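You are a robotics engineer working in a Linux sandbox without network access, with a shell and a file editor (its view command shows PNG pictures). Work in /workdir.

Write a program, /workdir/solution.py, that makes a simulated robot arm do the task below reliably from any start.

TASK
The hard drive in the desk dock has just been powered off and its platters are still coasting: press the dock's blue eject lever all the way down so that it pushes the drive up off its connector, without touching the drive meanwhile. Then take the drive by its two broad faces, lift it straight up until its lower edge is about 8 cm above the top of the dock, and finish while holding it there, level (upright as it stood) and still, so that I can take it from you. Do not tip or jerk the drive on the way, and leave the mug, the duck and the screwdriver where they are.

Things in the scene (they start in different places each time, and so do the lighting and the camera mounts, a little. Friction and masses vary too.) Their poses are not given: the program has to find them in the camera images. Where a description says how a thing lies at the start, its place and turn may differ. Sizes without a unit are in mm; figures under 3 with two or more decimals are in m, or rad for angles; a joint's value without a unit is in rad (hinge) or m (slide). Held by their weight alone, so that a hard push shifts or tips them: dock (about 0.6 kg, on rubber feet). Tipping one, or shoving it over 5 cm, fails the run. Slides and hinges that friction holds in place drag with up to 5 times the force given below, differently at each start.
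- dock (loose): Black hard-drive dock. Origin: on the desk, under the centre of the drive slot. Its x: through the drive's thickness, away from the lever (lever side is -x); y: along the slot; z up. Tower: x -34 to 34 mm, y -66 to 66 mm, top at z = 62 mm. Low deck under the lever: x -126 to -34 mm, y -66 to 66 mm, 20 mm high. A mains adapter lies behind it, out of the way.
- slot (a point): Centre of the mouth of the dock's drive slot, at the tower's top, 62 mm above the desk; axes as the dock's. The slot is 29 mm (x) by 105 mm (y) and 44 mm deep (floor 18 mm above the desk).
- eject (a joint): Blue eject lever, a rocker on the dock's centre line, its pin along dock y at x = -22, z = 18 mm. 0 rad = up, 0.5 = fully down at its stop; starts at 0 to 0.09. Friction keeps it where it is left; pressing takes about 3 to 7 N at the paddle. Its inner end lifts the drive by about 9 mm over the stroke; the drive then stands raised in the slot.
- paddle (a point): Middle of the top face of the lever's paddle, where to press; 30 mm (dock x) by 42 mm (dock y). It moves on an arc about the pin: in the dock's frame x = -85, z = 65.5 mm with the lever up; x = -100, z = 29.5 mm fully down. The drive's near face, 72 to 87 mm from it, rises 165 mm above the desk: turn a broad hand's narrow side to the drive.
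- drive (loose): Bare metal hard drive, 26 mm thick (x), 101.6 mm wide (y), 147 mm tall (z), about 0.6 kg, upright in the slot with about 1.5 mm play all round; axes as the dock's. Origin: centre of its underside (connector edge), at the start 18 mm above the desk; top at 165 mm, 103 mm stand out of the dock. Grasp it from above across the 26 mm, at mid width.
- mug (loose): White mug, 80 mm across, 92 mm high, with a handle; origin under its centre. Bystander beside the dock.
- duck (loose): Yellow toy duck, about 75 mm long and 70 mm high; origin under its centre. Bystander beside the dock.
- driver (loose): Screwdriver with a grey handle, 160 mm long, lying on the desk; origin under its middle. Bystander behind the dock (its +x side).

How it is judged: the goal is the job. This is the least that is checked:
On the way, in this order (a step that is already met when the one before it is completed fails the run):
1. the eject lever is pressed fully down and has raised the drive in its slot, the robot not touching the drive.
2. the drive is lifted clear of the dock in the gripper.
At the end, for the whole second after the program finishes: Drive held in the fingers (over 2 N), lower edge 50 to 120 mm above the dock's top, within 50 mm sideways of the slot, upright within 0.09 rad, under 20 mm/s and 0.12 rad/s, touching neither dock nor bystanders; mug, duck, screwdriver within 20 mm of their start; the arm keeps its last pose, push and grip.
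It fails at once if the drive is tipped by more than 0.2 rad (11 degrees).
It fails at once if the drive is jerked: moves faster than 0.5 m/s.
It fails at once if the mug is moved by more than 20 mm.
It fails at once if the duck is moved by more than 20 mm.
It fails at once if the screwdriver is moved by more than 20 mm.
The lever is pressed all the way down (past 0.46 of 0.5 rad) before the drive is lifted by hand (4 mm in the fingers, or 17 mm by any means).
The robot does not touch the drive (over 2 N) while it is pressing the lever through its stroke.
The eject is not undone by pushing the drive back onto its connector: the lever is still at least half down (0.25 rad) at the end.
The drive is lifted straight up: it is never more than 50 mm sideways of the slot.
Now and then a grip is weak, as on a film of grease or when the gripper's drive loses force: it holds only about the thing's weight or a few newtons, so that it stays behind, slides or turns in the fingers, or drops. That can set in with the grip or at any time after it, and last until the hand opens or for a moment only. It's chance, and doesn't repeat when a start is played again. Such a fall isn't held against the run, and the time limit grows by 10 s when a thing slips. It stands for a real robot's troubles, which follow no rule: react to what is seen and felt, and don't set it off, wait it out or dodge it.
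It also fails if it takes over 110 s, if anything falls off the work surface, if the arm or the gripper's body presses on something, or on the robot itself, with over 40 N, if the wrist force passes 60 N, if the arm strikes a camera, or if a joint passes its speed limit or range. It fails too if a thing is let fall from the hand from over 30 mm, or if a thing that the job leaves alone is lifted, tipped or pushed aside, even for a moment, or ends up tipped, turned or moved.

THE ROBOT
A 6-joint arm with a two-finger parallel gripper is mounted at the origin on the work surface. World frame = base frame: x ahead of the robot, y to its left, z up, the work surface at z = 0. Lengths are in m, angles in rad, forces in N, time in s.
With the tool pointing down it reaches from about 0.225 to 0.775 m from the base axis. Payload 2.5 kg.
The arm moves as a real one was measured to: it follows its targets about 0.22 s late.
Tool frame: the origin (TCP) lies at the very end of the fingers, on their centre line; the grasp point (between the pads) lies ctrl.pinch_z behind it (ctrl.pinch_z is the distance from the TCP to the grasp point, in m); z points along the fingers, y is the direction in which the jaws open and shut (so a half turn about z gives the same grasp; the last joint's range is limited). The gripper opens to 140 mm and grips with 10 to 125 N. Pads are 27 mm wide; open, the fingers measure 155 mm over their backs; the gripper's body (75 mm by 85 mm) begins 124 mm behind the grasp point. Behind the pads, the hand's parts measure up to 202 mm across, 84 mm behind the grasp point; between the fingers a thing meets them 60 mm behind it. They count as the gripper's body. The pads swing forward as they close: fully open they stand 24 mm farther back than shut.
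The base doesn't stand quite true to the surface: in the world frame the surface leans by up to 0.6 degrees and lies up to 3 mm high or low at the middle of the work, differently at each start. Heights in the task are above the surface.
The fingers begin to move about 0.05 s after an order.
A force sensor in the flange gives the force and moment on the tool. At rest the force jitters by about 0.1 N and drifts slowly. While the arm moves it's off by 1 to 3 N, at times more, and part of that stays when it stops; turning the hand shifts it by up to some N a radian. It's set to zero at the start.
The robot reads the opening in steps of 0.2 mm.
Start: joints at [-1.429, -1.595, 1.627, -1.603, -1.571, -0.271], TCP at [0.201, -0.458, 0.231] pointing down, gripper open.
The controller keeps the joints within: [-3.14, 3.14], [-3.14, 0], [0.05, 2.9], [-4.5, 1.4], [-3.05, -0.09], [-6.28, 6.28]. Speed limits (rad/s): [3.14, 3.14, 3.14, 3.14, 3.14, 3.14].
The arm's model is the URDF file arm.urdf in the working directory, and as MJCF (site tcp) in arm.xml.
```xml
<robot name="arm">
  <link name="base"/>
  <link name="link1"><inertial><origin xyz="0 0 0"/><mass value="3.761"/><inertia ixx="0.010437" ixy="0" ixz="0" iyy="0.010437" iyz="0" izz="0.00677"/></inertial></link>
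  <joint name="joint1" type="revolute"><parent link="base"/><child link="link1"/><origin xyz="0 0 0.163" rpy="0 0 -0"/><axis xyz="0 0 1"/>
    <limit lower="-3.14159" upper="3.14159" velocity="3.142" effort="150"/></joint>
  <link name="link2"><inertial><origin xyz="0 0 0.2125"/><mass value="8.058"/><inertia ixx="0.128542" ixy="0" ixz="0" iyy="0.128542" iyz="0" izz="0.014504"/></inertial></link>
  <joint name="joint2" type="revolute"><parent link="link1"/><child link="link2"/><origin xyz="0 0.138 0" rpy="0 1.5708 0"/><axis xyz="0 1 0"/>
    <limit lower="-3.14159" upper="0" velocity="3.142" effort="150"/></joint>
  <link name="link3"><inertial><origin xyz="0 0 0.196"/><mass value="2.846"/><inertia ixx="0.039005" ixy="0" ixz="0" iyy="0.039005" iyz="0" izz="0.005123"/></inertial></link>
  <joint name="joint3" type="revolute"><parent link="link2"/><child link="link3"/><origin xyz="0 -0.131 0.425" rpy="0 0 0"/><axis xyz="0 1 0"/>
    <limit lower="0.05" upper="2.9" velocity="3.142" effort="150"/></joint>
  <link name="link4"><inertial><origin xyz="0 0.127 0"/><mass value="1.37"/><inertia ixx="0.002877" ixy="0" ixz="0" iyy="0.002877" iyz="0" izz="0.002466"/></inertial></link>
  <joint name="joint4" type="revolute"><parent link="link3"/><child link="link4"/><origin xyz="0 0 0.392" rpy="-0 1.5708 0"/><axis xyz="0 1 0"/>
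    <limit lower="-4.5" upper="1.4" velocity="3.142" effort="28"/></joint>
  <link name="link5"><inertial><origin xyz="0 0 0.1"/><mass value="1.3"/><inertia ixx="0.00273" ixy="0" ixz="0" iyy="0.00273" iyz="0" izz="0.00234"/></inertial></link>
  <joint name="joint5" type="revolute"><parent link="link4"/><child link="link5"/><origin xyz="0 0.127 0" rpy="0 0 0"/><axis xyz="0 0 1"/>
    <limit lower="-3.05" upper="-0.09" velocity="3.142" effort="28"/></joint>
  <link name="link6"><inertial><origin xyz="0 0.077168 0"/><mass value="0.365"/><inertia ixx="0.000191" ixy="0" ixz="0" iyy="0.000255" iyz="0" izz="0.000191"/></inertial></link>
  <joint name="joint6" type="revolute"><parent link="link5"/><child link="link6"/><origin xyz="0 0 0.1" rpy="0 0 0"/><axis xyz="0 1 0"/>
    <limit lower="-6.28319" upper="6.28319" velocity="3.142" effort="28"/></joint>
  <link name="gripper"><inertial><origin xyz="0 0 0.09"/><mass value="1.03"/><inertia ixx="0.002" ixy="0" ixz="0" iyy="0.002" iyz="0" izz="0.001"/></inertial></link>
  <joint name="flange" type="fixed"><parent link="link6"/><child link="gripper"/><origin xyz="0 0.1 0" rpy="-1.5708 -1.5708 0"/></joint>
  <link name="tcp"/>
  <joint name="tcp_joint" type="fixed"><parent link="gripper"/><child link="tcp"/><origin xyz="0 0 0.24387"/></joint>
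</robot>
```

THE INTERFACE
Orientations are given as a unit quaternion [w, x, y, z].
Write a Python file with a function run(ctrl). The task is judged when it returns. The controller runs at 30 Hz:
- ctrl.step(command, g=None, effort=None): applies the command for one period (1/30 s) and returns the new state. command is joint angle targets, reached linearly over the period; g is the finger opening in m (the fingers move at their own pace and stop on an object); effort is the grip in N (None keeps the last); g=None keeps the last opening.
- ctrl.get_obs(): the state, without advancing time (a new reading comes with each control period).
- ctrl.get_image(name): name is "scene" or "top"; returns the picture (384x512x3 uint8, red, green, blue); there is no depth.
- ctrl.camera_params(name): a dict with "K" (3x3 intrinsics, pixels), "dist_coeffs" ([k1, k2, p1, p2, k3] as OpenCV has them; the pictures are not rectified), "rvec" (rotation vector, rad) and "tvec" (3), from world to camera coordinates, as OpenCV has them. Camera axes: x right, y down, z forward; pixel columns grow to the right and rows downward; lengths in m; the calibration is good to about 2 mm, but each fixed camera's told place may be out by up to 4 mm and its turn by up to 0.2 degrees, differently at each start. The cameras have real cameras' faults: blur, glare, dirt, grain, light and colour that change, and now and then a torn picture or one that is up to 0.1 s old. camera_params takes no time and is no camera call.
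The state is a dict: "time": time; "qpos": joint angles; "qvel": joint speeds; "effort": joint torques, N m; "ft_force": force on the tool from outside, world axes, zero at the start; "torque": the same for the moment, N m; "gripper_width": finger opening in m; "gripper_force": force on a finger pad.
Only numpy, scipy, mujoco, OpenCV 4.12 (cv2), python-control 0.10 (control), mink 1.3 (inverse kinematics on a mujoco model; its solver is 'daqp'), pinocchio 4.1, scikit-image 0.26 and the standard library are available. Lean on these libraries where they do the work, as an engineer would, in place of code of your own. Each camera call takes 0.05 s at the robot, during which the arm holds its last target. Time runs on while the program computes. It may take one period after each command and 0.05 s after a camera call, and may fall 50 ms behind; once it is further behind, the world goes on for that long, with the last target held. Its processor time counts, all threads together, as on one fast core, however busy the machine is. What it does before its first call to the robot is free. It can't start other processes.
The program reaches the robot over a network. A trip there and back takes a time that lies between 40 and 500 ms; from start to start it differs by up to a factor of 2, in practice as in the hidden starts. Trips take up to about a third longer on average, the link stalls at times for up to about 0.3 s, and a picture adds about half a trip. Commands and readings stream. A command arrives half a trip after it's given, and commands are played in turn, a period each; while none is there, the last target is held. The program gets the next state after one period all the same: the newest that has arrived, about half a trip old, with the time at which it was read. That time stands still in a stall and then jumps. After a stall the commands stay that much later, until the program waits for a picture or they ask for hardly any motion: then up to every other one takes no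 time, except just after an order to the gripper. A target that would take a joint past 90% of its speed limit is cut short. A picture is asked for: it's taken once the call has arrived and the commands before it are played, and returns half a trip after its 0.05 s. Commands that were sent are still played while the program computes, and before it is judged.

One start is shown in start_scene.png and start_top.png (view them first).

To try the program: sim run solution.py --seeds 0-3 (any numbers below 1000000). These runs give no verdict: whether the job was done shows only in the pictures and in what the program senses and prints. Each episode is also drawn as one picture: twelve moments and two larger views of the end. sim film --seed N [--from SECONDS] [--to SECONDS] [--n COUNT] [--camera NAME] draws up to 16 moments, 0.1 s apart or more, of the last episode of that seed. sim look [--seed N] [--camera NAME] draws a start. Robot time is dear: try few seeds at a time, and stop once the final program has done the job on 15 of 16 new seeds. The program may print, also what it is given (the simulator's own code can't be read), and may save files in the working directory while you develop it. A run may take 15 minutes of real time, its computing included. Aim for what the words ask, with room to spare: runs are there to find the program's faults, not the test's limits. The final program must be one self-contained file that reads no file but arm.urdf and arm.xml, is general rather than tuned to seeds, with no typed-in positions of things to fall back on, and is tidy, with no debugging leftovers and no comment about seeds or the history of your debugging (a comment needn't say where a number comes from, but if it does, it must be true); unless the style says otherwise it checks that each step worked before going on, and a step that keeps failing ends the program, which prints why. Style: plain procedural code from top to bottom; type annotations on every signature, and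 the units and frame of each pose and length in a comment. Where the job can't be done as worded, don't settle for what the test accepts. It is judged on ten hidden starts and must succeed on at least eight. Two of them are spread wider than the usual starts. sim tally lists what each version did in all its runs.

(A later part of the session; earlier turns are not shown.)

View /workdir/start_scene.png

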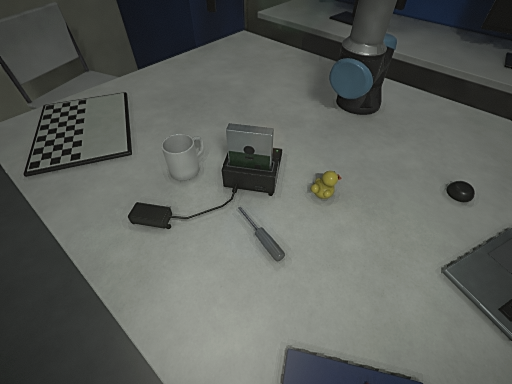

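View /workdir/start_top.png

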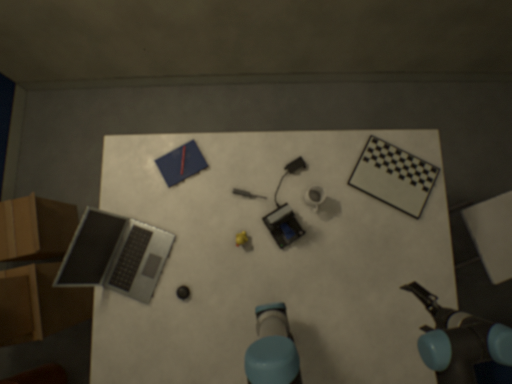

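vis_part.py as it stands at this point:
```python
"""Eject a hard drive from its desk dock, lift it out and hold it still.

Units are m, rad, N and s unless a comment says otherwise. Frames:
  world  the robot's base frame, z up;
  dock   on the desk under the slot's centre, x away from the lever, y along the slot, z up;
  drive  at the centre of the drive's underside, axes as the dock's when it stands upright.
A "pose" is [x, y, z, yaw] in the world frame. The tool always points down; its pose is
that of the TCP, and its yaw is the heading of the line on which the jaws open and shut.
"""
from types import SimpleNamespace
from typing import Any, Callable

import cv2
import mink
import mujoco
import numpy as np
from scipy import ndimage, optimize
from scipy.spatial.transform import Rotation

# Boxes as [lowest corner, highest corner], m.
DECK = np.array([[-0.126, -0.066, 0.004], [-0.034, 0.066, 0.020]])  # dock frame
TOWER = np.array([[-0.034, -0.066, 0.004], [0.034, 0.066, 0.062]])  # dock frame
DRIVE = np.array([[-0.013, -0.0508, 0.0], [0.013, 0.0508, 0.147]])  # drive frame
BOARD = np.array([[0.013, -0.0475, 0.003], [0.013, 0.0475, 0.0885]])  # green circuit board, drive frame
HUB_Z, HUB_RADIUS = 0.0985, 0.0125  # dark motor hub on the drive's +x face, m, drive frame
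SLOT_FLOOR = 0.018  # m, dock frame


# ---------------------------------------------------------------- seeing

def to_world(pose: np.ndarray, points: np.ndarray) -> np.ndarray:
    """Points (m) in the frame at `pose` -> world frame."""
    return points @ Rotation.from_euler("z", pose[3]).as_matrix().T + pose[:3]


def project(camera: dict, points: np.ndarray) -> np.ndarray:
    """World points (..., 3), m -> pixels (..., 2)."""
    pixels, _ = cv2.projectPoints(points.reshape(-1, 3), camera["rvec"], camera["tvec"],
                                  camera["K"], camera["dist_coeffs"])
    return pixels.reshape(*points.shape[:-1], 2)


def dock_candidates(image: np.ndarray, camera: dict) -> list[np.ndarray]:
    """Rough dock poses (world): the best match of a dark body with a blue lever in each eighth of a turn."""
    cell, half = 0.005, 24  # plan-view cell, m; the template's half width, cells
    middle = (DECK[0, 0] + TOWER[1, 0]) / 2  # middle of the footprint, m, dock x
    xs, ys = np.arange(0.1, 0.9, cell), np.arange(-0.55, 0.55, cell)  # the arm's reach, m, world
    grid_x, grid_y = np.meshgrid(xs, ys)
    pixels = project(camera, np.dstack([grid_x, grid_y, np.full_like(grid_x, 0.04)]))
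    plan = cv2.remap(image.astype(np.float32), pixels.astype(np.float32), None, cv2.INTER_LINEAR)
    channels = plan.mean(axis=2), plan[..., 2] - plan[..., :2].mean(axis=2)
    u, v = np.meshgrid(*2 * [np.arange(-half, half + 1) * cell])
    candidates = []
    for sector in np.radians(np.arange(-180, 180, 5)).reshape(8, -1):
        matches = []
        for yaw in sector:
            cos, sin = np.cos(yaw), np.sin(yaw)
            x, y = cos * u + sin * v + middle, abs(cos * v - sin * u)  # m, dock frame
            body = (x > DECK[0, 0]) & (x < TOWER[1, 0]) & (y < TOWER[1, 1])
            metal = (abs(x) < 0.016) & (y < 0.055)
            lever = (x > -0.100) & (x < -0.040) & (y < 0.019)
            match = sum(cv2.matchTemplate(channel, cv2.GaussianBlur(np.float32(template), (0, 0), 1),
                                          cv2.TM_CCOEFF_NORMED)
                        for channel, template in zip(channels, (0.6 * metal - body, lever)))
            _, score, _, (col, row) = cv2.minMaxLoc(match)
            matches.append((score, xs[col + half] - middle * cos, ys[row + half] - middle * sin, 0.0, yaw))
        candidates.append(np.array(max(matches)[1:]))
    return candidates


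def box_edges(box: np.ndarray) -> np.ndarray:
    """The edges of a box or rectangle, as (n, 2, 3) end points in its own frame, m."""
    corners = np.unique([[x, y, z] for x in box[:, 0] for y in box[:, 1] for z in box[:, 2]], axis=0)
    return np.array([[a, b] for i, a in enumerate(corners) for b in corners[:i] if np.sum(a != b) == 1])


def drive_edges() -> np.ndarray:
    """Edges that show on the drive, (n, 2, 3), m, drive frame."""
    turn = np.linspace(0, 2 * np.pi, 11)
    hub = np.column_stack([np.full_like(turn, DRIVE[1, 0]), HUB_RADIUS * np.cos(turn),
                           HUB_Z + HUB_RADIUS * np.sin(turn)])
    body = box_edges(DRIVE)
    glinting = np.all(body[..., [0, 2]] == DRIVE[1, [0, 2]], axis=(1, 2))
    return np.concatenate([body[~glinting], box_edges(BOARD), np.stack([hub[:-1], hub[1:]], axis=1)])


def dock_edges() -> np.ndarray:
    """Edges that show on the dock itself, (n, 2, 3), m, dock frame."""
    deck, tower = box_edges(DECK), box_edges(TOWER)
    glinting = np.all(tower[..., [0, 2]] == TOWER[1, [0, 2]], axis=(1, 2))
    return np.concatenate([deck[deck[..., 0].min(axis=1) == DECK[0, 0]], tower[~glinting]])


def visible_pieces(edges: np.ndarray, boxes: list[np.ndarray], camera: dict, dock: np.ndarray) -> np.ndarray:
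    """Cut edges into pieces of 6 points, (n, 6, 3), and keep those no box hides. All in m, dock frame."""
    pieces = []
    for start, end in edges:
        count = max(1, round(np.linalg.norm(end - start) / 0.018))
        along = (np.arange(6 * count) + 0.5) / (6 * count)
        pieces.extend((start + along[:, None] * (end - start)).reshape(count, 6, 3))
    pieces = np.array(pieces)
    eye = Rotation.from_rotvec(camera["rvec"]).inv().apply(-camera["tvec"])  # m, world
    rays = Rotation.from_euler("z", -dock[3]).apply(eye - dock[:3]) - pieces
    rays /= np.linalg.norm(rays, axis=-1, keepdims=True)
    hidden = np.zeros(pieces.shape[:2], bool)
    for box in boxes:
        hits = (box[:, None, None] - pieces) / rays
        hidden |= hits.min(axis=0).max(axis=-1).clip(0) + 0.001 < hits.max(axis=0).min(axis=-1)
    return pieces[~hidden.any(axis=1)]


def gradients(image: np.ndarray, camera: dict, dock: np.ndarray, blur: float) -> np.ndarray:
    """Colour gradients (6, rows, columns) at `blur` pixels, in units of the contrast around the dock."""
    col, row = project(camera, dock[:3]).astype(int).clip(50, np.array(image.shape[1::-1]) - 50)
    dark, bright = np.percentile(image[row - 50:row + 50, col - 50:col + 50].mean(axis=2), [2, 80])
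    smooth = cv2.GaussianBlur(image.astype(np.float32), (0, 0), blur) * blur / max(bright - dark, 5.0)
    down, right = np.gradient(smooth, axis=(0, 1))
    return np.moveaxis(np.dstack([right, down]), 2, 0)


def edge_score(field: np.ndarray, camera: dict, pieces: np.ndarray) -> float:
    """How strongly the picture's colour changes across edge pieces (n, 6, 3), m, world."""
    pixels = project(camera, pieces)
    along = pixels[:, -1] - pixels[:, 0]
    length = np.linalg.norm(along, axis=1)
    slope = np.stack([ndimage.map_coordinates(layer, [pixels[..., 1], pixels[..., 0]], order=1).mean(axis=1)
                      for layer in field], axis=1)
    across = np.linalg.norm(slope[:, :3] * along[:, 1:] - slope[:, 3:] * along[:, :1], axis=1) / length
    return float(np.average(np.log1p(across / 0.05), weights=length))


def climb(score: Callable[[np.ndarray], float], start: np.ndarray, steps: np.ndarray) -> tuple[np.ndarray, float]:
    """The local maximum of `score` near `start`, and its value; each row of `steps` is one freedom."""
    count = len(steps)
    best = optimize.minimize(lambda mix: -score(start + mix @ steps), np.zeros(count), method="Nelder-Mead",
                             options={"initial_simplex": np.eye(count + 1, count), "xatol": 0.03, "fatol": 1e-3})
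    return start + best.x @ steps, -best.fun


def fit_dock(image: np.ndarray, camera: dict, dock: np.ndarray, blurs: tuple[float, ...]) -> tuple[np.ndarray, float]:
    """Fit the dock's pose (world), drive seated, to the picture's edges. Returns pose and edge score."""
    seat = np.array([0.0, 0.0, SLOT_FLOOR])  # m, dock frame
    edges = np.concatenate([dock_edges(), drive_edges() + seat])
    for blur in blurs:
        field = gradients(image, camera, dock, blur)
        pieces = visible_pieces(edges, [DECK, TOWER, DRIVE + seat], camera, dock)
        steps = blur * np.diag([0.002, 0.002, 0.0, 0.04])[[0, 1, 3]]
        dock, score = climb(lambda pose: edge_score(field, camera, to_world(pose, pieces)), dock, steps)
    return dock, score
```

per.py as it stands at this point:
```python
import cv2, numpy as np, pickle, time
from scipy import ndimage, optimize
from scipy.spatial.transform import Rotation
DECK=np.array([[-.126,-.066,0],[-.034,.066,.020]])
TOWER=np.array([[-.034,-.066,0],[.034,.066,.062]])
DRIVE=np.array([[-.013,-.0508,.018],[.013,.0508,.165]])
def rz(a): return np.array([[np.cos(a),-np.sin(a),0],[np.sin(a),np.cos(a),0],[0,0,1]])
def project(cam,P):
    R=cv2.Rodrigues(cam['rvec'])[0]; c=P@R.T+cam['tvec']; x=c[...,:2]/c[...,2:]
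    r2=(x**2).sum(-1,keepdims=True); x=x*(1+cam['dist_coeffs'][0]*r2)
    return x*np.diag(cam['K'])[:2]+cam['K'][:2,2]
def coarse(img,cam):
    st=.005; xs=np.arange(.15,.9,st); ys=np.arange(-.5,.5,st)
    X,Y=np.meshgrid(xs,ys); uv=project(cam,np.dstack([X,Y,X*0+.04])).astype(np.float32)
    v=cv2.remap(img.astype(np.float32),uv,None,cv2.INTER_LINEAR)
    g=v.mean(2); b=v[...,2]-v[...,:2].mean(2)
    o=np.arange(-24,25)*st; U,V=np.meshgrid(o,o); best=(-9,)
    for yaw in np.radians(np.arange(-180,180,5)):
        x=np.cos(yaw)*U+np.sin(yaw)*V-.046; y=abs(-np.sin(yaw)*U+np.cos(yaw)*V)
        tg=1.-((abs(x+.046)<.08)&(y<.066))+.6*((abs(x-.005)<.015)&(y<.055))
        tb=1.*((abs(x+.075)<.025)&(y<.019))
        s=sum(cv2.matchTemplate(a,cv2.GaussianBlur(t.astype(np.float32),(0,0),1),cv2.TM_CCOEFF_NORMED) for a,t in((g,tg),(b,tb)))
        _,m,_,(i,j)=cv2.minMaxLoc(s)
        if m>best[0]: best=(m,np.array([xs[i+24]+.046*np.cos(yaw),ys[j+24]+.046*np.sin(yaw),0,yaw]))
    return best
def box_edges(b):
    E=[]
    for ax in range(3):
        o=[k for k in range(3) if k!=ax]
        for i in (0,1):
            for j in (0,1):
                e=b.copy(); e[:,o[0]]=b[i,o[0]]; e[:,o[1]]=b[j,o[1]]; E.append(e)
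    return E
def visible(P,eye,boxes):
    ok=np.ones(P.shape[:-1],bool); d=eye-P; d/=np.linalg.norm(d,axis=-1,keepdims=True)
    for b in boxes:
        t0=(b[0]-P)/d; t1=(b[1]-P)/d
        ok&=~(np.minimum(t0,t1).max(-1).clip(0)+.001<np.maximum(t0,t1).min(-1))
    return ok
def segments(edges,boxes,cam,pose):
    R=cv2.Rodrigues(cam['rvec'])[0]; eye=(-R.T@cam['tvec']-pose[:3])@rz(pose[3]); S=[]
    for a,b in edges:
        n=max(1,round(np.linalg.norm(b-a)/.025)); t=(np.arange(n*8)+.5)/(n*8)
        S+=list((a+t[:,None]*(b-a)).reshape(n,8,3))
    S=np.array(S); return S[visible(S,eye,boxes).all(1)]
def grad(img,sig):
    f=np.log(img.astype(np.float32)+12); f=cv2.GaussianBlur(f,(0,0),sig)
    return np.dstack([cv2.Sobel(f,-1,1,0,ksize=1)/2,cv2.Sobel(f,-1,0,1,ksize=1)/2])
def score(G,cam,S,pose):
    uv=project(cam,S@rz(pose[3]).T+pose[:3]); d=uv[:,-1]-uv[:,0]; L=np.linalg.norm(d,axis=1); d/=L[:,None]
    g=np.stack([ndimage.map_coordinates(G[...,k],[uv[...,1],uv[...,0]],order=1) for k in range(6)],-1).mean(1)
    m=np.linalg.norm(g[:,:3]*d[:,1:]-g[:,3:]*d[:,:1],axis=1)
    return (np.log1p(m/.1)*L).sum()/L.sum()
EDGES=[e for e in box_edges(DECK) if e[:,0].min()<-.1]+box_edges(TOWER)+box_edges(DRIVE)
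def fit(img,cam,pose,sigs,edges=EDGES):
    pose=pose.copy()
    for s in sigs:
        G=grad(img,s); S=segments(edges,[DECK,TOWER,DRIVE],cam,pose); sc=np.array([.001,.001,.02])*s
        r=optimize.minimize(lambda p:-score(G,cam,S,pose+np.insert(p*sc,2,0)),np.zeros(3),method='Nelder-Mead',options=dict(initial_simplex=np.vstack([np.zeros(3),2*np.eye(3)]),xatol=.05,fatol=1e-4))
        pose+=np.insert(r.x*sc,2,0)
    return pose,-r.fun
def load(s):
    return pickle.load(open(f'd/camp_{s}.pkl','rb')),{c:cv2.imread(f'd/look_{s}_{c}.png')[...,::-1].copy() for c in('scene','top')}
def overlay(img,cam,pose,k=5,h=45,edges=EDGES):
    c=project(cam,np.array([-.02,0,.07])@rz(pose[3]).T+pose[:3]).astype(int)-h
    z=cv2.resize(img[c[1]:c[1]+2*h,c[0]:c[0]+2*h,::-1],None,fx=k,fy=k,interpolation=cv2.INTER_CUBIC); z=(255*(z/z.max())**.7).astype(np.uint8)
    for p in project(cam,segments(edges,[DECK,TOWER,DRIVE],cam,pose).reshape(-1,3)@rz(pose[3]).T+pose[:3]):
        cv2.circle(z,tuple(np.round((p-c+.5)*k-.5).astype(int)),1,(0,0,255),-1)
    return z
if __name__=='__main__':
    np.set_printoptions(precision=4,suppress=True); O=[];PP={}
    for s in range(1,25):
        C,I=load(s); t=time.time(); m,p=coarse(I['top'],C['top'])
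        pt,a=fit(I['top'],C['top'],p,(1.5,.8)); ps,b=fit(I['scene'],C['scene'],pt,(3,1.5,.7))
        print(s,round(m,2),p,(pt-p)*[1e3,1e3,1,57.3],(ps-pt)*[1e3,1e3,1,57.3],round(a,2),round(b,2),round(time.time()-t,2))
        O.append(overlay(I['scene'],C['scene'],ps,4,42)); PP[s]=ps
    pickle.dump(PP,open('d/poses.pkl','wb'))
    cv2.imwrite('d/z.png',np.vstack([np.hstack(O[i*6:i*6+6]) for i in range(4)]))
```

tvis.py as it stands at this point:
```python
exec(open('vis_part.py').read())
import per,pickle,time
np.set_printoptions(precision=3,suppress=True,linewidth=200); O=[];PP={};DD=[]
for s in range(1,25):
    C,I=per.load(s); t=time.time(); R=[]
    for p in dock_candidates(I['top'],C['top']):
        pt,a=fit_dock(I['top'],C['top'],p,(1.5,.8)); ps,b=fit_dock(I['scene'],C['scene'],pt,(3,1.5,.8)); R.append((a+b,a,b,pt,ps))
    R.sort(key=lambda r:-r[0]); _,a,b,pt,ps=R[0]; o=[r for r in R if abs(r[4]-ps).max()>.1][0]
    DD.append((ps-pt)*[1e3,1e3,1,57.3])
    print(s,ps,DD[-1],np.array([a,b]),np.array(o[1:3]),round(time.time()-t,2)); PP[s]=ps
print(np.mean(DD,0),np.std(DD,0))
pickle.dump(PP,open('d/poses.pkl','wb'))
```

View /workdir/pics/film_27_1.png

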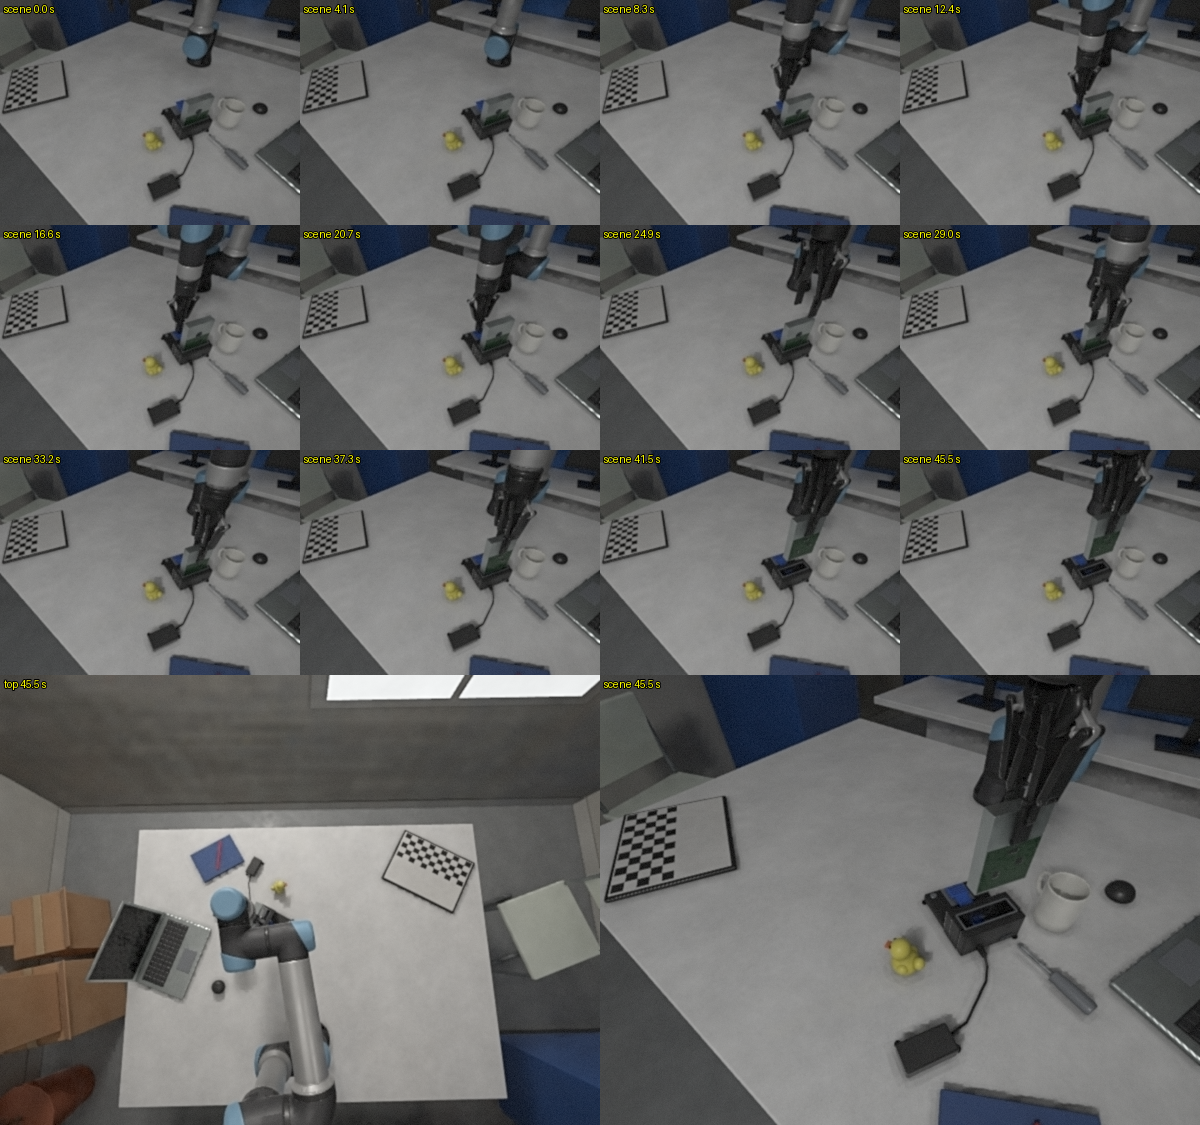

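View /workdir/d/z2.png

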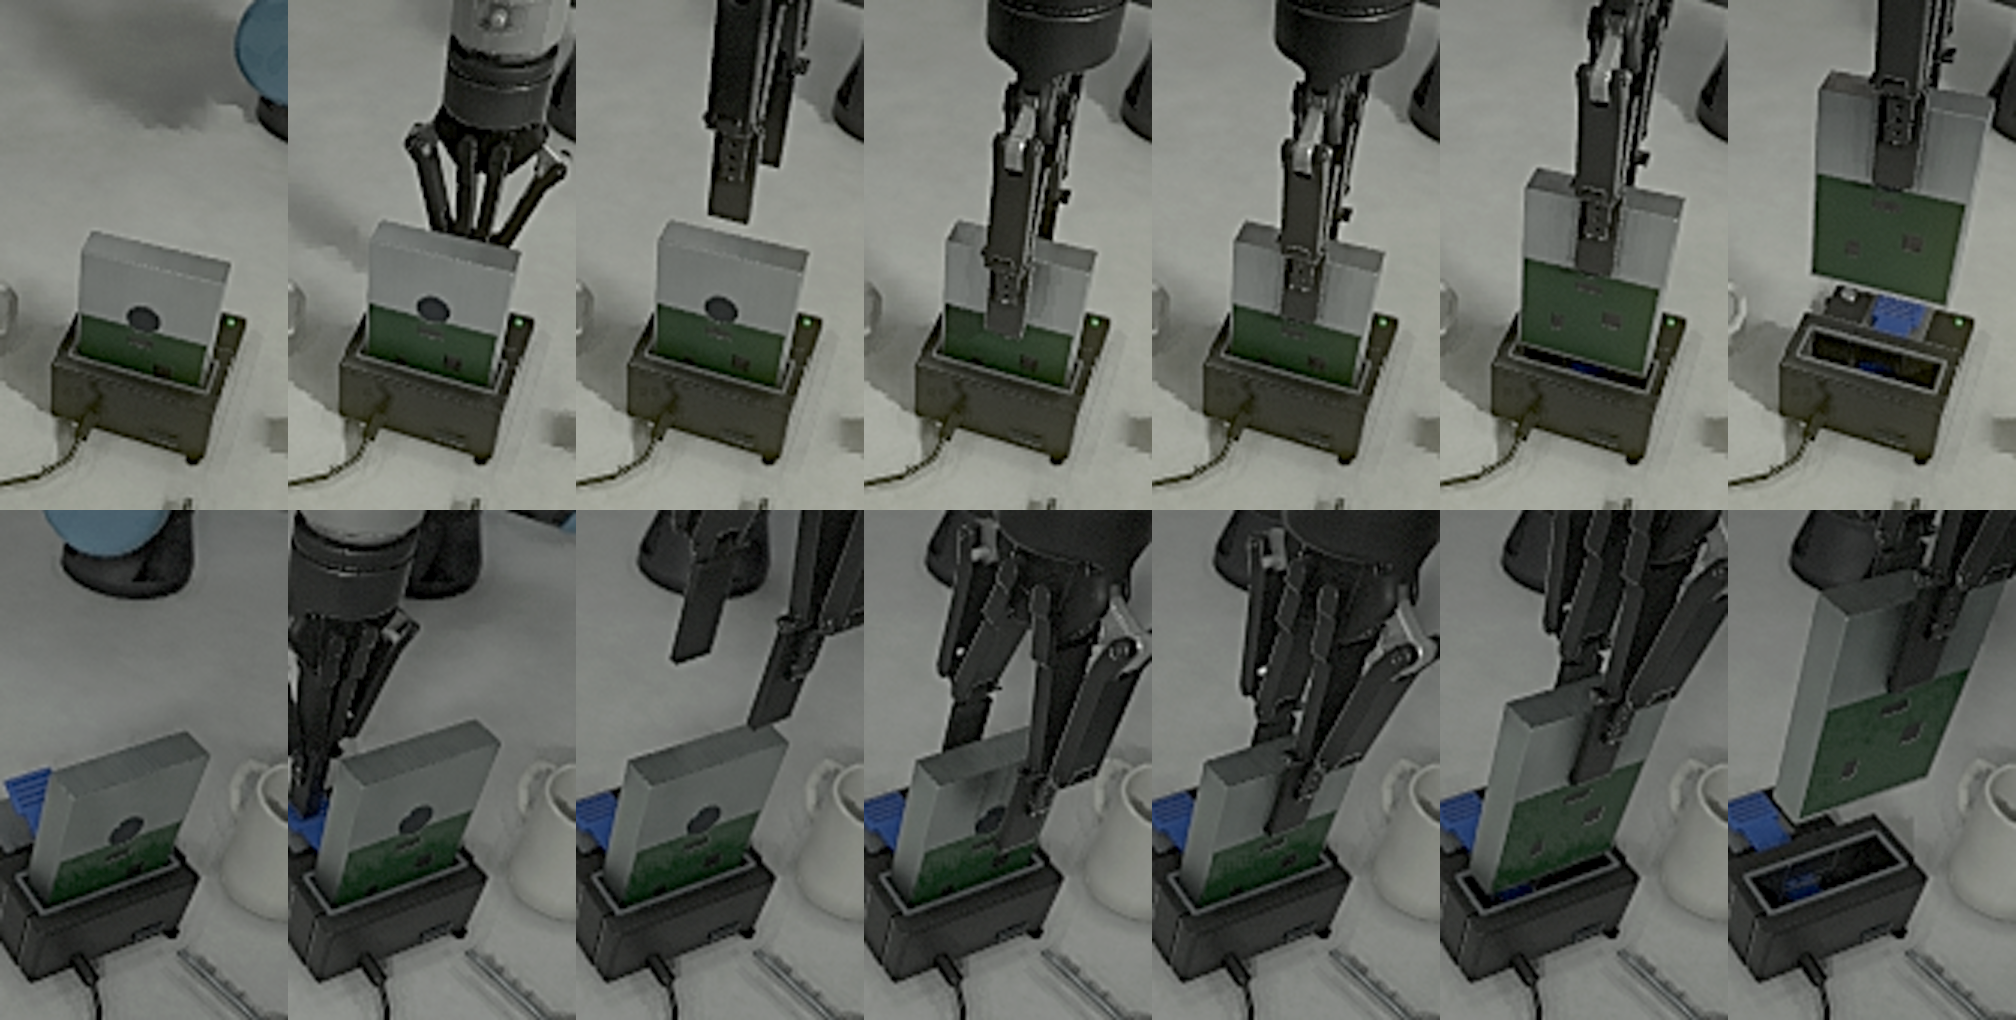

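```bash
cd /workdir; cat > solution.py <<'E'
"""Eject a hard drive from its desk dock, lift it out and hold it still.

Units are m, rad, N and s unless a comment says otherwise. Frames:
  world  the robot's base frame, z up;
  dock   on the desk under the slot's centre, x away from the lever, y along the slot, z up;
  drive  at the centre of the drive's underside, axes as the dock's when it stands upright.
Poses:
  dock pose   [x, y, z, yaw] in the world frame;
  drive pose  [y, z, roll] in the dock frame, roll being about the dock's x;
  tool pose   [x, y, z, turn, roll] of the TCP in the dock frame. The tool points down, its
              jaws move along the heading `turn`, and it is then rolled about the dock's x.
"""
from types import SimpleNamespace
from typing import Any, Callable

import cv2
import mink
import mujoco
import numpy as np
from scipy import ndimage, optimize
from scipy.spatial.transform import Rotation

# Boxes as [lowest corner, highest corner], m.
DECK = np.array([[-0.126, -0.066, 0.004], [-0.034, 0.066, 0.020]])  # dock frame
TOWER = np.array([[-0.034, -0.066, 0.004], [0.034, 0.066, 0.062]])  # dock frame
DRIVE = np.array([[-0.013, -0.0508, 0.0], [0.013, 0.0508, 0.147]])  # drive frame
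BOARD = np.array([[0.013, -0.0475, 0.003], [0.013, 0.0475, 0.0885]])  # green circuit board, drive frame
HAND = np.array([[-0.024, -0.016, 0.090], [0.024, 0.016, 0.250]])  # the fingers on the drive, drive frame
HUB_Z, HUB_RADIUS = 0.0985, 0.0125  # dark motor hub on the drive's +x face, m, drive frame

# Places in the dock frame, m.
MOUTH_Z = TOWER[1, 2]
SEATED_Z = 0.018  # the drive's underside on its connector
EJECTED_Z = 0.0245  # the drive's underside is above this once ejected
HOLD_Z = MOUTH_Z + 0.080  # the drive's underside at the hand-over
PIN_X, PIN_Z = -0.022, 0.018  # the lever's pin
LIP_RADIUS = 0.0937  # from the pin to the paddle's outer edge
ABOVE_PADDLE_Z = 0.080
STOP_Z_RANGE = (0.022, 0.036)  # where the paddle's stop can lie, given the desk's height and lean
TRAVEL_Z = 0.230  # TCP height that clears the drive

GRASP_DEPTH = 0.054  # fingertips below the drive's top, m
OPENING = 0.064  # jaws around the drive, m
SOFT_GRIP, FIRM_GRIP = 10.0, 60.0  # N
MOMENT_ARM = 0.34  # from the fingertips to the point the sensor's moment is taken about, m
RATE = 30  # control periods a second
TRIES = 3


# ---------------------------------------------------------------- seeing

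def to_world(dock: np.ndarray, points: np.ndarray) -> np.ndarray:
    """Points in the dock frame -> world frame, m."""
    return points @ Rotation.from_euler("z", dock[3]).as_matrix().T + dock[:3]


def to_dock(drive: np.ndarray, points: np.ndarray) -> np.ndarray:
    """Points in the drive frame -> dock frame, m."""
    return points @ Rotation.from_euler("x", drive[2]).as_matrix().T + [0.0, drive[0], drive[1]]


def project(camera: dict, points: np.ndarray) -> np.ndarray:
    """World points (..., 3), m -> pixels (..., 2)."""
    pixels, _ = cv2.projectPoints(points.reshape(-1, 3), camera["rvec"], camera["tvec"],
                                  camera["K"], camera["dist_coeffs"])
    return pixels.reshape(*points.shape[:-1], 2)


def dock_candidates(image: np.ndarray, camera: dict) -> list[np.ndarray]:
    """Rough dock poses (world): the best match of a dark body with a blue lever in each eighth of a turn."""
    cell, half = 0.005, 24  # plan-view cell, m; the template's half width, cells
    middle = (DECK[0, 0] + TOWER[1, 0]) / 2  # middle of the footprint, m, dock x
    xs, ys = np.arange(0.1, 0.9, cell), np.arange(-0.55, 0.55, cell)  # the area searched, m, world
    grid_x, grid_y = np.meshgrid(xs, ys)
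    pixels = project(camera, np.dstack([grid_x, grid_y, np.full_like(grid_x, 0.04)]))
    plan = cv2.remap(image.astype(np.float32), pixels.astype(np.float32), None, cv2.INTER_LINEAR)
    channels = plan.mean(axis=2), plan[..., 2] - plan[..., :2].mean(axis=2)  # brightness, blueness
    u, v = np.meshgrid(*2 * [np.arange(-half, half + 1) * cell])
    candidates = []
    for sector in np.radians(np.arange(-180, 180, 5)).reshape(8, -1):
        matches = []
        for yaw in sector:
            cos, sin = np.cos(yaw), np.sin(yaw)
            x, y = cos * u + sin * v + middle, abs(cos * v - sin * u)  # m, dock frame
            body = (x > DECK[0, 0]) & (x < TOWER[1, 0]) & (y < TOWER[1, 1])
            metal = (abs(x) < 0.016) & (y < 0.055)
            lever = (x > -0.100) & (x < -0.040) & (y < 0.019)
            match = sum(cv2.matchTemplate(channel, cv2.GaussianBlur(np.float32(template), (0, 0), 1),
                                          cv2.TM_CCOEFF_NORMED)
                        for channel, template in zip(channels, (0.6 * metal - body, lever)))
            _, score, _, (col, row) = cv2.minMaxLoc(match)
            matches.append((score, xs[col + half] - middle * cos, ys[row + half] - middle * sin, 0.0, yaw))
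        candidates.append(np.array(max(matches)[1:]))
    return candidates


def box_edges(box: np.ndarray) -> np.ndarray:
    """The edges of a box or rectangle, as (n, 2, 3) end points in the box's frame, m."""
    corners = np.unique([[x, y, z] for x in box[:, 0] for y in box[:, 1] for z in box[:, 2]], axis=0)
    return np.array([[a, b] for i, a in enumerate(corners) for b in corners[:i] if np.sum(a != b) == 1])


def matt_edges(box: np.ndarray) -> np.ndarray:
    """A box's edges without the upper +x one, whose glint shows as a line rather than a step."""
    edges = box_edges(box)
    return edges[~np.all(edges[..., [0, 2]] == box[1, [0, 2]], axis=(1, 2))]


def cut(edges: np.ndarray) -> np.ndarray:
    """Edges (n, 2, 3) -> short pieces of 6 points each, (m, 6, 3), in the same frame, m."""
    pieces = []
    for start, end in edges:
        count = max(1, round(np.linalg.norm(end - start) / 0.018))
        along = (np.arange(6 * count) + 0.5) / (6 * count)
        pieces.extend((start + along[:, None] * (end - start)).reshape(count, 6, 3))
    return np.array(pieces)


def drive_pieces() -> np.ndarray:
    """Edge pieces of the drive's body, board and hub, m, drive frame."""
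    angle = np.linspace(0, 2 * np.pi, 11)
    hub = np.column_stack([np.full_like(angle, DRIVE[1, 0]), HUB_RADIUS * np.cos(angle),
                           HUB_Z + HUB_RADIUS * np.sin(angle)])
    return cut(np.concatenate([matt_edges(DRIVE), box_edges(BOARD), np.stack([hub[:-1], hub[1:]], axis=1)]))


def dock_pieces() -> np.ndarray:
    """Edge pieces of the dock's deck and tower, m, dock frame."""
    deck = box_edges(DECK)
    return cut(np.concatenate([deck[deck[..., 0].min(axis=1) == DECK[0, 0]], matt_edges(TOWER)]))


def in_sight(pieces: np.ndarray, boxes: list[np.ndarray], camera: dict, dock: np.ndarray) -> np.ndarray:
    """Which pieces none of the boxes hides from the camera; pieces and boxes in m, dock frame."""
    eye = Rotation.from_rotvec(camera["rvec"]).inv().apply(-camera["tvec"])  # m, world
    rays = Rotation.from_euler("z", -dock[3]).apply(eye - dock[:3]) - pieces
    rays /= np.linalg.norm(rays, axis=-1, keepdims=True)
    hidden = np.zeros(pieces.shape[:2], bool)
    for box in boxes:
        hits = (box[:, None, None] - pieces) / rays
        hidden |= hits.min(axis=0).max(axis=-1).clip(0) + 0.001 < hits.max(axis=0).min(axis=-1)
    return ~hidden.any(axis=1)


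def gradients(image: np.ndarray, camera: dict, dock: np.ndarray, blur: float) -> np.ndarray:
    """Colour gradients (6, rows, columns) at `blur` pixels, in units of the contrast around the dock."""
    col, row = project(camera, dock[:3]).astype(int).clip(50, np.array(image.shape[1::-1]) - 50)
    dark, bright = np.percentile(image[row - 50:row + 50, col - 50:col + 50].mean(axis=2), [2, 80])
    smooth = cv2.GaussianBlur(image.astype(np.float32), (0, 0), blur) * blur / max(bright - dark, 5.0)
    down, right = np.gradient(smooth, axis=(0, 1))
    return np.moveaxis(np.dstack([right, down]), 2, 0)


def edge_score(field: np.ndarray, camera: dict, pieces: np.ndarray) -> float:
    """How strongly the picture's colour changes across edge pieces (n, 6, 3), m, world."""
    pixels = project(camera, pieces)
    along = pixels[:, -1] - pixels[:, 0]
    length = np.linalg.norm(along, axis=1)
    slope = np.stack([ndimage.map_coordinates(layer, [pixels[..., 1], pixels[..., 0]], order=1).mean(axis=1)
                      for layer in field], axis=1)
    across = np.linalg.norm(slope[:, :3] * along[:, 1:] - slope[:, 3:] * along[:, :1], axis=1) / length
    return float(np.average(np.log1p(across / 0.05), weights=length))


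def climb(score: Callable[[np.ndarray], float], start: np.ndarray, steps: np.ndarray) -> tuple[np.ndarray, float]:
    """The local maximum of `score` near `start`, and its value; each row of `steps` is one freedom."""
    count = len(steps)
    best = optimize.minimize(lambda mix: -score(start + mix @ steps), np.zeros(count), method="Nelder-Mead",
                             options={"initial_simplex": np.eye(count + 1, count), "xatol": 0.03, "fatol": 1e-3})
    return start + best.x @ steps, -best.fun


def fit_dock(image: np.ndarray, camera: dict, dock: np.ndarray, drive_z: float,
             blurs: tuple[float, ...]) -> tuple[np.ndarray, float]:
    """Fit the dock's pose (world), with the drive upright at `drive_z` (m, dock frame). Returns pose and score."""
    seat = np.array([0.0, 0.0, drive_z])
    pieces = np.concatenate([dock_pieces(), drive_pieces() + seat])
    for blur in blurs:
        field = gradients(image, camera, dock, blur)
        shown = pieces[in_sight(pieces, [DECK, TOWER, DRIVE + seat], camera, dock)]
        steps = blur * np.diag([0.002, 0.002, 0.0, 0.04])[[0, 1, 3]]
        dock, score = climb(lambda pose: edge_score(field, camera, to_world(dock=pose, points=shown)), dock, steps)
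    return dock, score


def fit_drive(image: np.ndarray, camera: dict, dock: np.ndarray, held: bool) -> tuple[np.ndarray, float]:
    """Find the drive in or over the slot. Returns its pose (dock frame) and edge score."""
    pieces = drive_pieces()

    def scorer(field: np.ndarray, height: float) -> Callable[[np.ndarray], float]:
        """The score of a drive pose, from the edges in sight when it is at `height` (m, dock frame)."""
        lift = np.array([0.0, 0.0, height])
        shown = pieces[in_sight(pieces + lift, [TOWER, DRIVE + lift] + held * [HAND + lift], camera, dock)]
        return lambda pose: edge_score(field, camera, to_world(dock, to_dock(pose, shown)))

    rough, fine = (gradients(image, camera, dock, blur) for blur in (1.5, 0.8))
    heights = np.arange(SEATED_Z - 0.009, HOLD_Z + 0.020, 0.003)
    scores = np.array([scorer(rough, height)(np.array([0.0, height, 0.0])) for height in heights])
    peaks = np.flatnonzero(scores == ndimage.maximum_filter1d(scores, 5))
    steps = np.diag([0.002, 0.002, 0.03])
    fits = []
    for height in heights[peaks[np.argsort(-scores[peaks])[:3]]]:
        drive, _ = climb(scorer(rough, height), np.array([0.0, height, 0.0]), steps)
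        fits.append(climb(scorer(fine, drive[1]), drive, steps / 2))
    return max(fits, key=lambda fit: fit[1])
E
cat > tdrv.py <<'E'
from solution import *
import sys,pickle,time,per
np.set_printoptions(precision=3,suppress=True,linewidth=200)
for f in sys.argv[1:]:
    D=pickle.load(open(f,'rb')); C=D['cam']; I={n:[i for _,m,i in D['I'] if m==n] for n in C}; R=[]
    for p in dock_candidates(I['top'][0],C['top']):
        pt,a=fit_dock(I['top'][0],C['top'],p,.018,(1.5,.8)); ps,b=fit_dock(I['scene'][0],C['scene'],pt,.018,(3,1.5,.8)); R.append((a+b,pt,ps))
    _,pt,ps=max(R,key=lambda r:r[0])
    for k,i in enumerate(I['scene']):
        t=time.time(); d,s=fit_drive(i,C['scene'],ps,k>2); t=time.time()-t; print(k,d*1e3,round(s,2),round(t,2),(fit_dock(i,C['scene'],ps,d[1],(1.5,.8))[0]-ps)*1e3)
for s,ps in pickle.load(open('d/poses.pkl','rb')).items():
    C,I=per.load(s); ps=fit_dock(I['scene'],C['scene'],ps,.018,(1.5,.8))[0]
    print(s,[(d*1e3,round(q,2)) for d,q in (fit_drive(I['scene'],C['scene'],ps,h) for h in (False,True))])
E
python tdrv.py d/log_*.pkl
```

```text
0 [ 0.208 17.829 -0.506] 1.57 0.17 [-0.141 -0.076  0.    -0.252]
1 [ 1.029 27.96   8.289] 1.49 0.16 [-0.228 -0.094  0.     3.358]
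2 [ 1.117 27.785  9.315] 1.54 0.17 [-0.309 -0.123  0.     2.342]
3 [ 1.948 27.328 15.821] 1.61 0.16 [-0.496 -0.174  0.     3.311]
4 [ 1.871 26.92  16.284] 1.61 0.14 [-0.488 -0.179  0.     5.933]
5 [ 1.045 71.335  7.356] 1.54 0.15 [-0.317  0.243  0.     7.204]
6 [ -0.446 139.374  -2.44 ] 1.54 0.14 [-2.192 -1.318  0.    -3.917]
0 [-0.163 18.091 -5.179] 1.39 0.15 [ 0.039  0.042  0.    -0.129]
1 [-1.9   28.484 -5.475] 1.31 0.15 [  0.629  -0.678   0.    -13.658]
2 [-1.263 28.516  1.344] 1.38 0.15 [  0.712  -0.642   0.    -14.896]
3 [ 1.319 31.957 27.371] 1.24 0.16 [  1.419  -0.291   0.    -15.683]
4 [-0.026 28.251  4.107] 1.39 0.14 [ 0.276 -0.074  0.     0.011]
5 [-0.74  72.763 -0.428] 1.37 0.13 [ 0.28  -0.327  0.    -2.02 ]
6 [  0.09  143.193  10.93 ] 1.57 0.12 [ 0.452 -0.353  0.     3.343]
1 [(array([-0.028, 18.043, -4.192]), np.float64(1.42)), (array([ 0.68 , 18.624,  3.079]), np.float64(1.38))]
2 [(array([ 0.187, 17.81 , -0.819]), np.float64(1.56)), (array([ 0.244, 17.632, -0.711]), np.float64(1.57))]
3 [(array([ 1.634, 18.018, 14.929]), np.float64(1.55)), (array([ 1.564, 18.136, 14.58 ]), np.float64(1.51))]
4 [(array([-2.287, 18.501, -8.411]), np.float64(1.39)), (array([ 0.937, 18.938, 11.206]), np.float64(1.33))]
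5 [(array([ 0.145, 18.33 ,  2.315]), np.float64(1.43)), (array([ 0.329, 18.436,  3.433]), np.float64(1.36))]
6 [(array([ 0.132, 18.275,  6.602]), np.float64(1.57)), (array([ 0.111, 18.132,  6.572]), np.float64(1.6))]
7 [(array([ 2.098, 18.677, 15.23 ]), np.float64(1.54)), (array([ 3.314, 18.65 , 24.319]), np.float64(1.56))]
8 [(array([ 0.603, 17.771,  4.743]), np.float64(1.42)), (array([ 0.363, 17.661,  3.511]), np.float64(1.25))]
9 [(array([ 0.163, 17.732,  1.828]), np.float64(1.35)), (array([ 0.17 , 17.303,  1.797]), np.float64(1.28))]
10 [(array([-1.33 , 18.424, -5.609]), np.float64(1.45)), (array([-1.478, 18.681, -6.933]), np.float64(1.37))]
11 [(array([ -0.863,  17.504, -11.037]), np.float64(1.39)), (array([ -1.095,  16.923, -14.385]), np.float64(1.31))]
12 [(array([ -2.325,  18.397, -29.172]), np.float64(1.23)), (array([ -2.439,  18.777, -30.574]), np.float64(1.15))]
13 [(array([ 0.528, 18.301,  4.955]), np.float64(1.35)), (array([ 0.571, 18.516,  5.168]), np.float64(1.31))]
14 [(array([-0.064, 18.025, -6.101]), np.float64(1.6)), (array([ 0.067, 18.432, -3.627]), np.float64(1.49))]
15 [(array([ 0.613, 17.796,  8.341]), np.float64(1.55)), (array([ 0.572, 17.786,  7.776]), np.float64(1.48))]
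16 [(array([-0.047, 18.012, -1.964]), np.float64(1.45)), (array([-0.013, 17.902, -1.96 ]), np.float64(1.38))]
17 [(array([ 0.532, 18.523,  5.906]), np.float64(1.47)), (array([ 0.546, 18.569,  5.285]), np.float64(1.49))]
18 [(array([ 0.357, 18.388,  0.638]), np.float64(1.42)), (array([ 0.592, 18.409,  1.501]), np.float64(1.29))]
19 [(array([ -1.649,  18.678, -13.156]), np.float64(1.38)), (array([ -1.642,  18.645, -13.205]), np.float64(1.38))]
20 [(array([ 0.463, 18.275,  2.554]), np.float64(1.5)), (array([ 0.168, 18.802,  0.941]), np.float64(1.48))]
21 [(array([ -5.523,  18.817, -40.829]), np.float64(1.44)), (array([ -5.653,  19.071, -41.937]), np.float64(1.43))]
22 [(array([-0.362, 17.532, -3.69 ]), np.float64(1.54)), (array([-0.519, 17.104, -4.972]), np.float64(1.6))]
23 [(array([ -1.533,  18.619, -17.254]), np.float64(1.41)), (array([ 2.625, 18.469,  4.497]), np.float64(1.44))]
24 [(array([ 1.144, 18.29 , 18.79 ]), np.float64(1.54)), (array([ 1.156, 18.34 , 19.67 ]), np.float64(1.52))]
```

```bash
cd /workdir; cat > tvar.py <<'E'
import pickle,per,numpy as np,sys,cv2
from multiprocessing import Pool
np.set_printoptions(precision=1,suppress=True,linewidth=200)
src=open('solution.py').read()
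def go(a):
    knee,blur=a; G={}; exec(src.replace('across / 0.05',f'across / {knee}').replace('0.8)',f'{blur})'),G); R=[];Y=[];S=[]
    for s,ps in pickle.load(open('d/poses.pkl','rb')).items():
        C,I=per.load(s); p,sc=G['fit_dock'](I['scene'],C['scene'],ps,.018,(3,1.5,blur)); pt=G['fit_dock'](I['top'],C['top'],ps,.018,(1.5,blur))[0]
        R.append(G['fit_drive'](I['scene'],C['scene'],p,True)[0]*1e3); Y.append((p-pt)*1e3);S.append(sc)
    return a,np.mean(R,0),np.std(R,0),np.abs(np.array(R)-[0,18,0]).max(0),np.mean(Y,0),np.std(Y,0),round(min(S),2)
for r in Pool(4).map(go,[(k,b) for k in(.05,.15,.5) for b in(.6,.8,1.1,1.4)]): print(*r)
PP=pickle.load(open('d/poses.pkl','rb')); O=[]
for s in (21,12,7):
    C,I=per.load(s); O.append(per.overlay(I['scene'],C['scene'],PP[s],7,45))
cv2.imwrite('d/z.png',np.hstack(O))
E
OMP_NUM_THREADS=1 python tvar.py
```

View /workdir/d/z.png

```text
(0.05, 0.6) [-0.1 18.2 -1.4] [ 1.5  0.6 13.4] [ 5.4  1.  40.6] [  1.6   0.8   0.  -13.6] [ 4.8  3.9  0.  11.4] 1.29
(0.05, 0.8) [ 0.  18.3 -0.4] [ 1.7  0.5 14.2] [ 5.6  1.1 41.7] [  2.1   0.8   0.  -15.5] [ 5.   3.7  0.  16.1] 1.39
(0.05, 1.1) [-0.3 18.4 -3.8] [ 1.7  0.5 15.4] [ 5.6  1.2 42.2] [  2.5   1.2   0.  -17.2] [ 4.6  4.   0.  23.3] 1.46
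(0.05, 1.4) [-0.9 18.6 -9.2] [ 1.8  0.6 15.3] [ 6.7  1.7 51. ] [  3.2   1.4   0.  -23.3] [ 4.6  4.2  0.  27.9] 1.49
(0.15, 0.6) [ 0.1 18.2  0.6] [ 1.4  0.5 13.1] [ 5.   1.  37.8] [  1.6   0.7   0.  -13.2] [ 4.8  3.8  0.  10.9] 0.66
(0.15, 0.8) [-0.  18.3 -0.7] [ 1.7  0.5 13.5] [ 5.2  1.1 38.7] [  2.    0.9   0.  -13.9] [ 4.8  3.8  0.  13.5] 0.73
(0.15, 1.1) [-0.5 18.4 -4.8] [ 1.9  0.5 15.5] [ 5.2  1.3 40.5] [  2.7   1.1   0.  -19.1] [ 4.7  3.7  0.  16.8] 0.78
(0.15, 1.4) [-0.7 18.6 -7.4] [ 1.9  0.6 15.9] [ 5.7  1.6 43.8] [  3.3   1.6   0.  -20.8] [ 4.6  4.1  0.  25.9] 0.8
(0.5, 0.6) [ 0.4 18.2  2.5] [0.9 0.4 9.9] [ 2.1  0.9 28.5] [  1.6   0.7   0.  -13.5] [ 4.8  3.9  0.  10.3] 0.26
(0.5, 0.8) [ 0.1 18.3  0.2] [ 1.5  0.5 12.9] [ 4.7  1.1 36. ] [  2.1   0.9   0.  -14.2] [ 4.8  3.8  0.  11.4] 0.29
(0.5, 1.1) [-0.1 18.4 -2.6] [ 1.7  0.5 14.1] [ 4.8  1.2 36.5] [  2.7   1.2   0.  -16.6] [ 4.8  3.7  0.  14.7] 0.32
(0.5, 1.4) [-0.5 18.6 -5.3] [ 1.7  0.5 15. ] [ 4.7  1.5 37.4] [  3.4   1.7   0.  -18.9] [ 4.7  3.9  0.  22.8] 0.33
```

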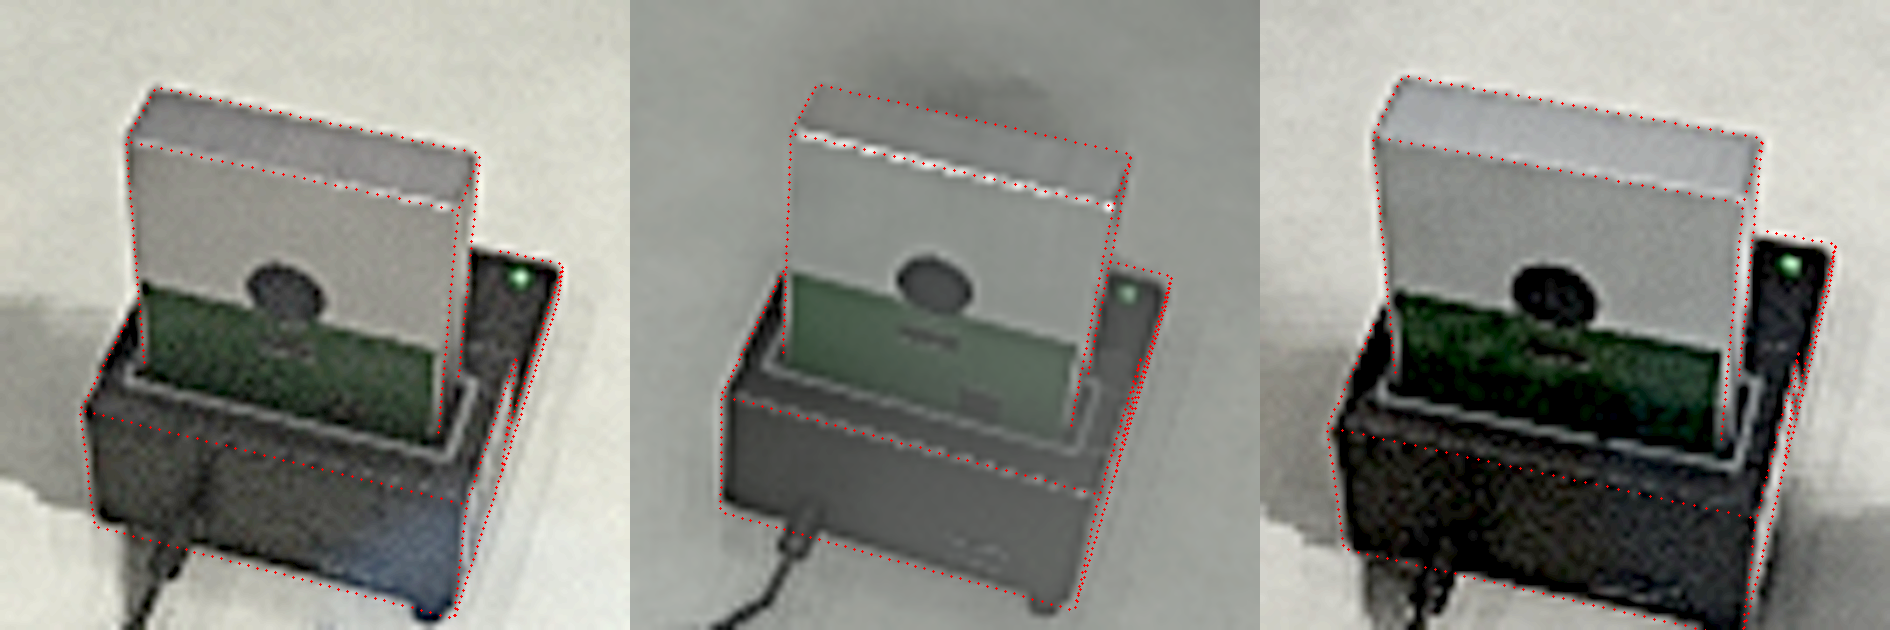

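```bash
cd /workdir; python - <<'E'
s=open('solution.py').read()
s=s.replace('''    """Edge pieces of the drive's body, board and hub, m, drive frame."""''','''    """Edge pieces of the drive's board, its hub and its body above the board, m, drive frame."""''')
s=s.replace('''    return cut(np.concatenate([matt_edges(DRIVE), box_edges(BOARD), np.stack([hub[:-1], hub[1:]], axis=1)]))
''','''    body = cut(matt_edges(DRIVE))
    return np.concatenate([body[body[..., 2].min(axis=1) > BOARD[1, 2]], cut(box_edges(BOARD)),
                           cut(np.stack([hub[:-1], hub[1:]], axis=1))])
''')
open('solution.py','w').write(s)
E
sed -i 's/(.6,.8,1.1,1.4)/(.6,.8)/' tvar.py; OMP_NUM_THREADS=1 python tvar.py; python tdrv.py d/log_*.pkl | head -14
```

```text
(0.05, 0.6) [-0.1 18.1 -1.2] [ 1.3  0.5 11.7] [ 4.3  0.9 27.6] [  1.6   0.8   0.  -12.9] [ 4.9  3.9  0.  10. ] 1.29
(0.05, 0.8) [-0.2 18.2 -2. ] [ 1.3  0.4 12.3] [ 4.6  1.  29.3] [  2.1   1.    0.  -13.2] [ 5.   3.7  0.  15.4] 1.39
(0.15, 0.6) [-0.  18.1 -0.1] [ 1.1  0.5 10.9] [ 4.2  0.9 27.7] [  1.6   0.8   0.  -12.7] [4.8 3.8 0.  9.9] 0.67
(0.15, 0.8) [-0.1 18.1 -1. ] [ 1.2  0.4 11.5] [ 4.4  0.8 29. ] [  2.1   1.    0.  -13.9] [ 4.9  3.8  0.  10.4] 0.74
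(0.5, 0.6) [-0.  18.1 -0.1] [ 1.3  0.5 12.4] [ 4.1  0.9 28.9] [  1.7   0.7   0.  -13.2] [4.8 3.9 0.  9.3] 0.26
(0.5, 0.8) [ 0.  18.1 -0.3] [ 1.3  0.4 12. ] [ 4.1  0.7 29.1] [  2.1   1.    0.  -13.6] [4.8 3.8 0.  9.7] 0.3
0 [-0.101 17.787 -2.73 ] 1.58 0.11 [-0.113 -0.03   0.    -0.432]
1 [ 1.271 27.931  9.501] 1.48 0.12 [-0.163 -0.291  0.     1.528]
2 [ 1.39  27.912 11.262] 1.57 0.13 [-0.166 -0.318  0.     1.247]
3 [ 1.415 27.73  11.183] 1.66 0.11 [-0.24  -0.245  0.     1.663]
4 [ 1.155 27.433  9.977] 1.66 0.1 [-0.196 -0.297  0.     2.985]
5 [ 1.066 70.631  9.323] 1.65 0.12 [-0.366 -0.228  0.     2.721]
6 [ -0.069 138.893   0.576] 1.57 0.11 [-0.254 -0.391  0.    -4.218]
0 [ -0.885  18.015 -10.528] 1.37 0.12 [ 0.086 -0.049  0.    -3.558]
1 [ -2.697  28.399 -11.653] 1.32 0.14 [  0.599  -0.675   0.    -15.334]
2 [-1.551 28.46  -0.61 ] 1.39 0.13 [  0.688  -0.662   0.    -15.83 ]
3 [-0.203 29.544  5.724] 1.16 0.12 [  0.984  -0.287   0.    -18.537]
4 [-0.797 27.527 -2.539] 1.42 0.12 [  0.566  -0.408   0.    -13.609]
5 [-1.65  71.605 -8.363] 1.43 0.11 [  0.492  -0.487   0.    -12.233]
6 [ -0.71  142.224   2.374] 1.52 0.12 [  0.506  -0.431   0.    -12.689]
```

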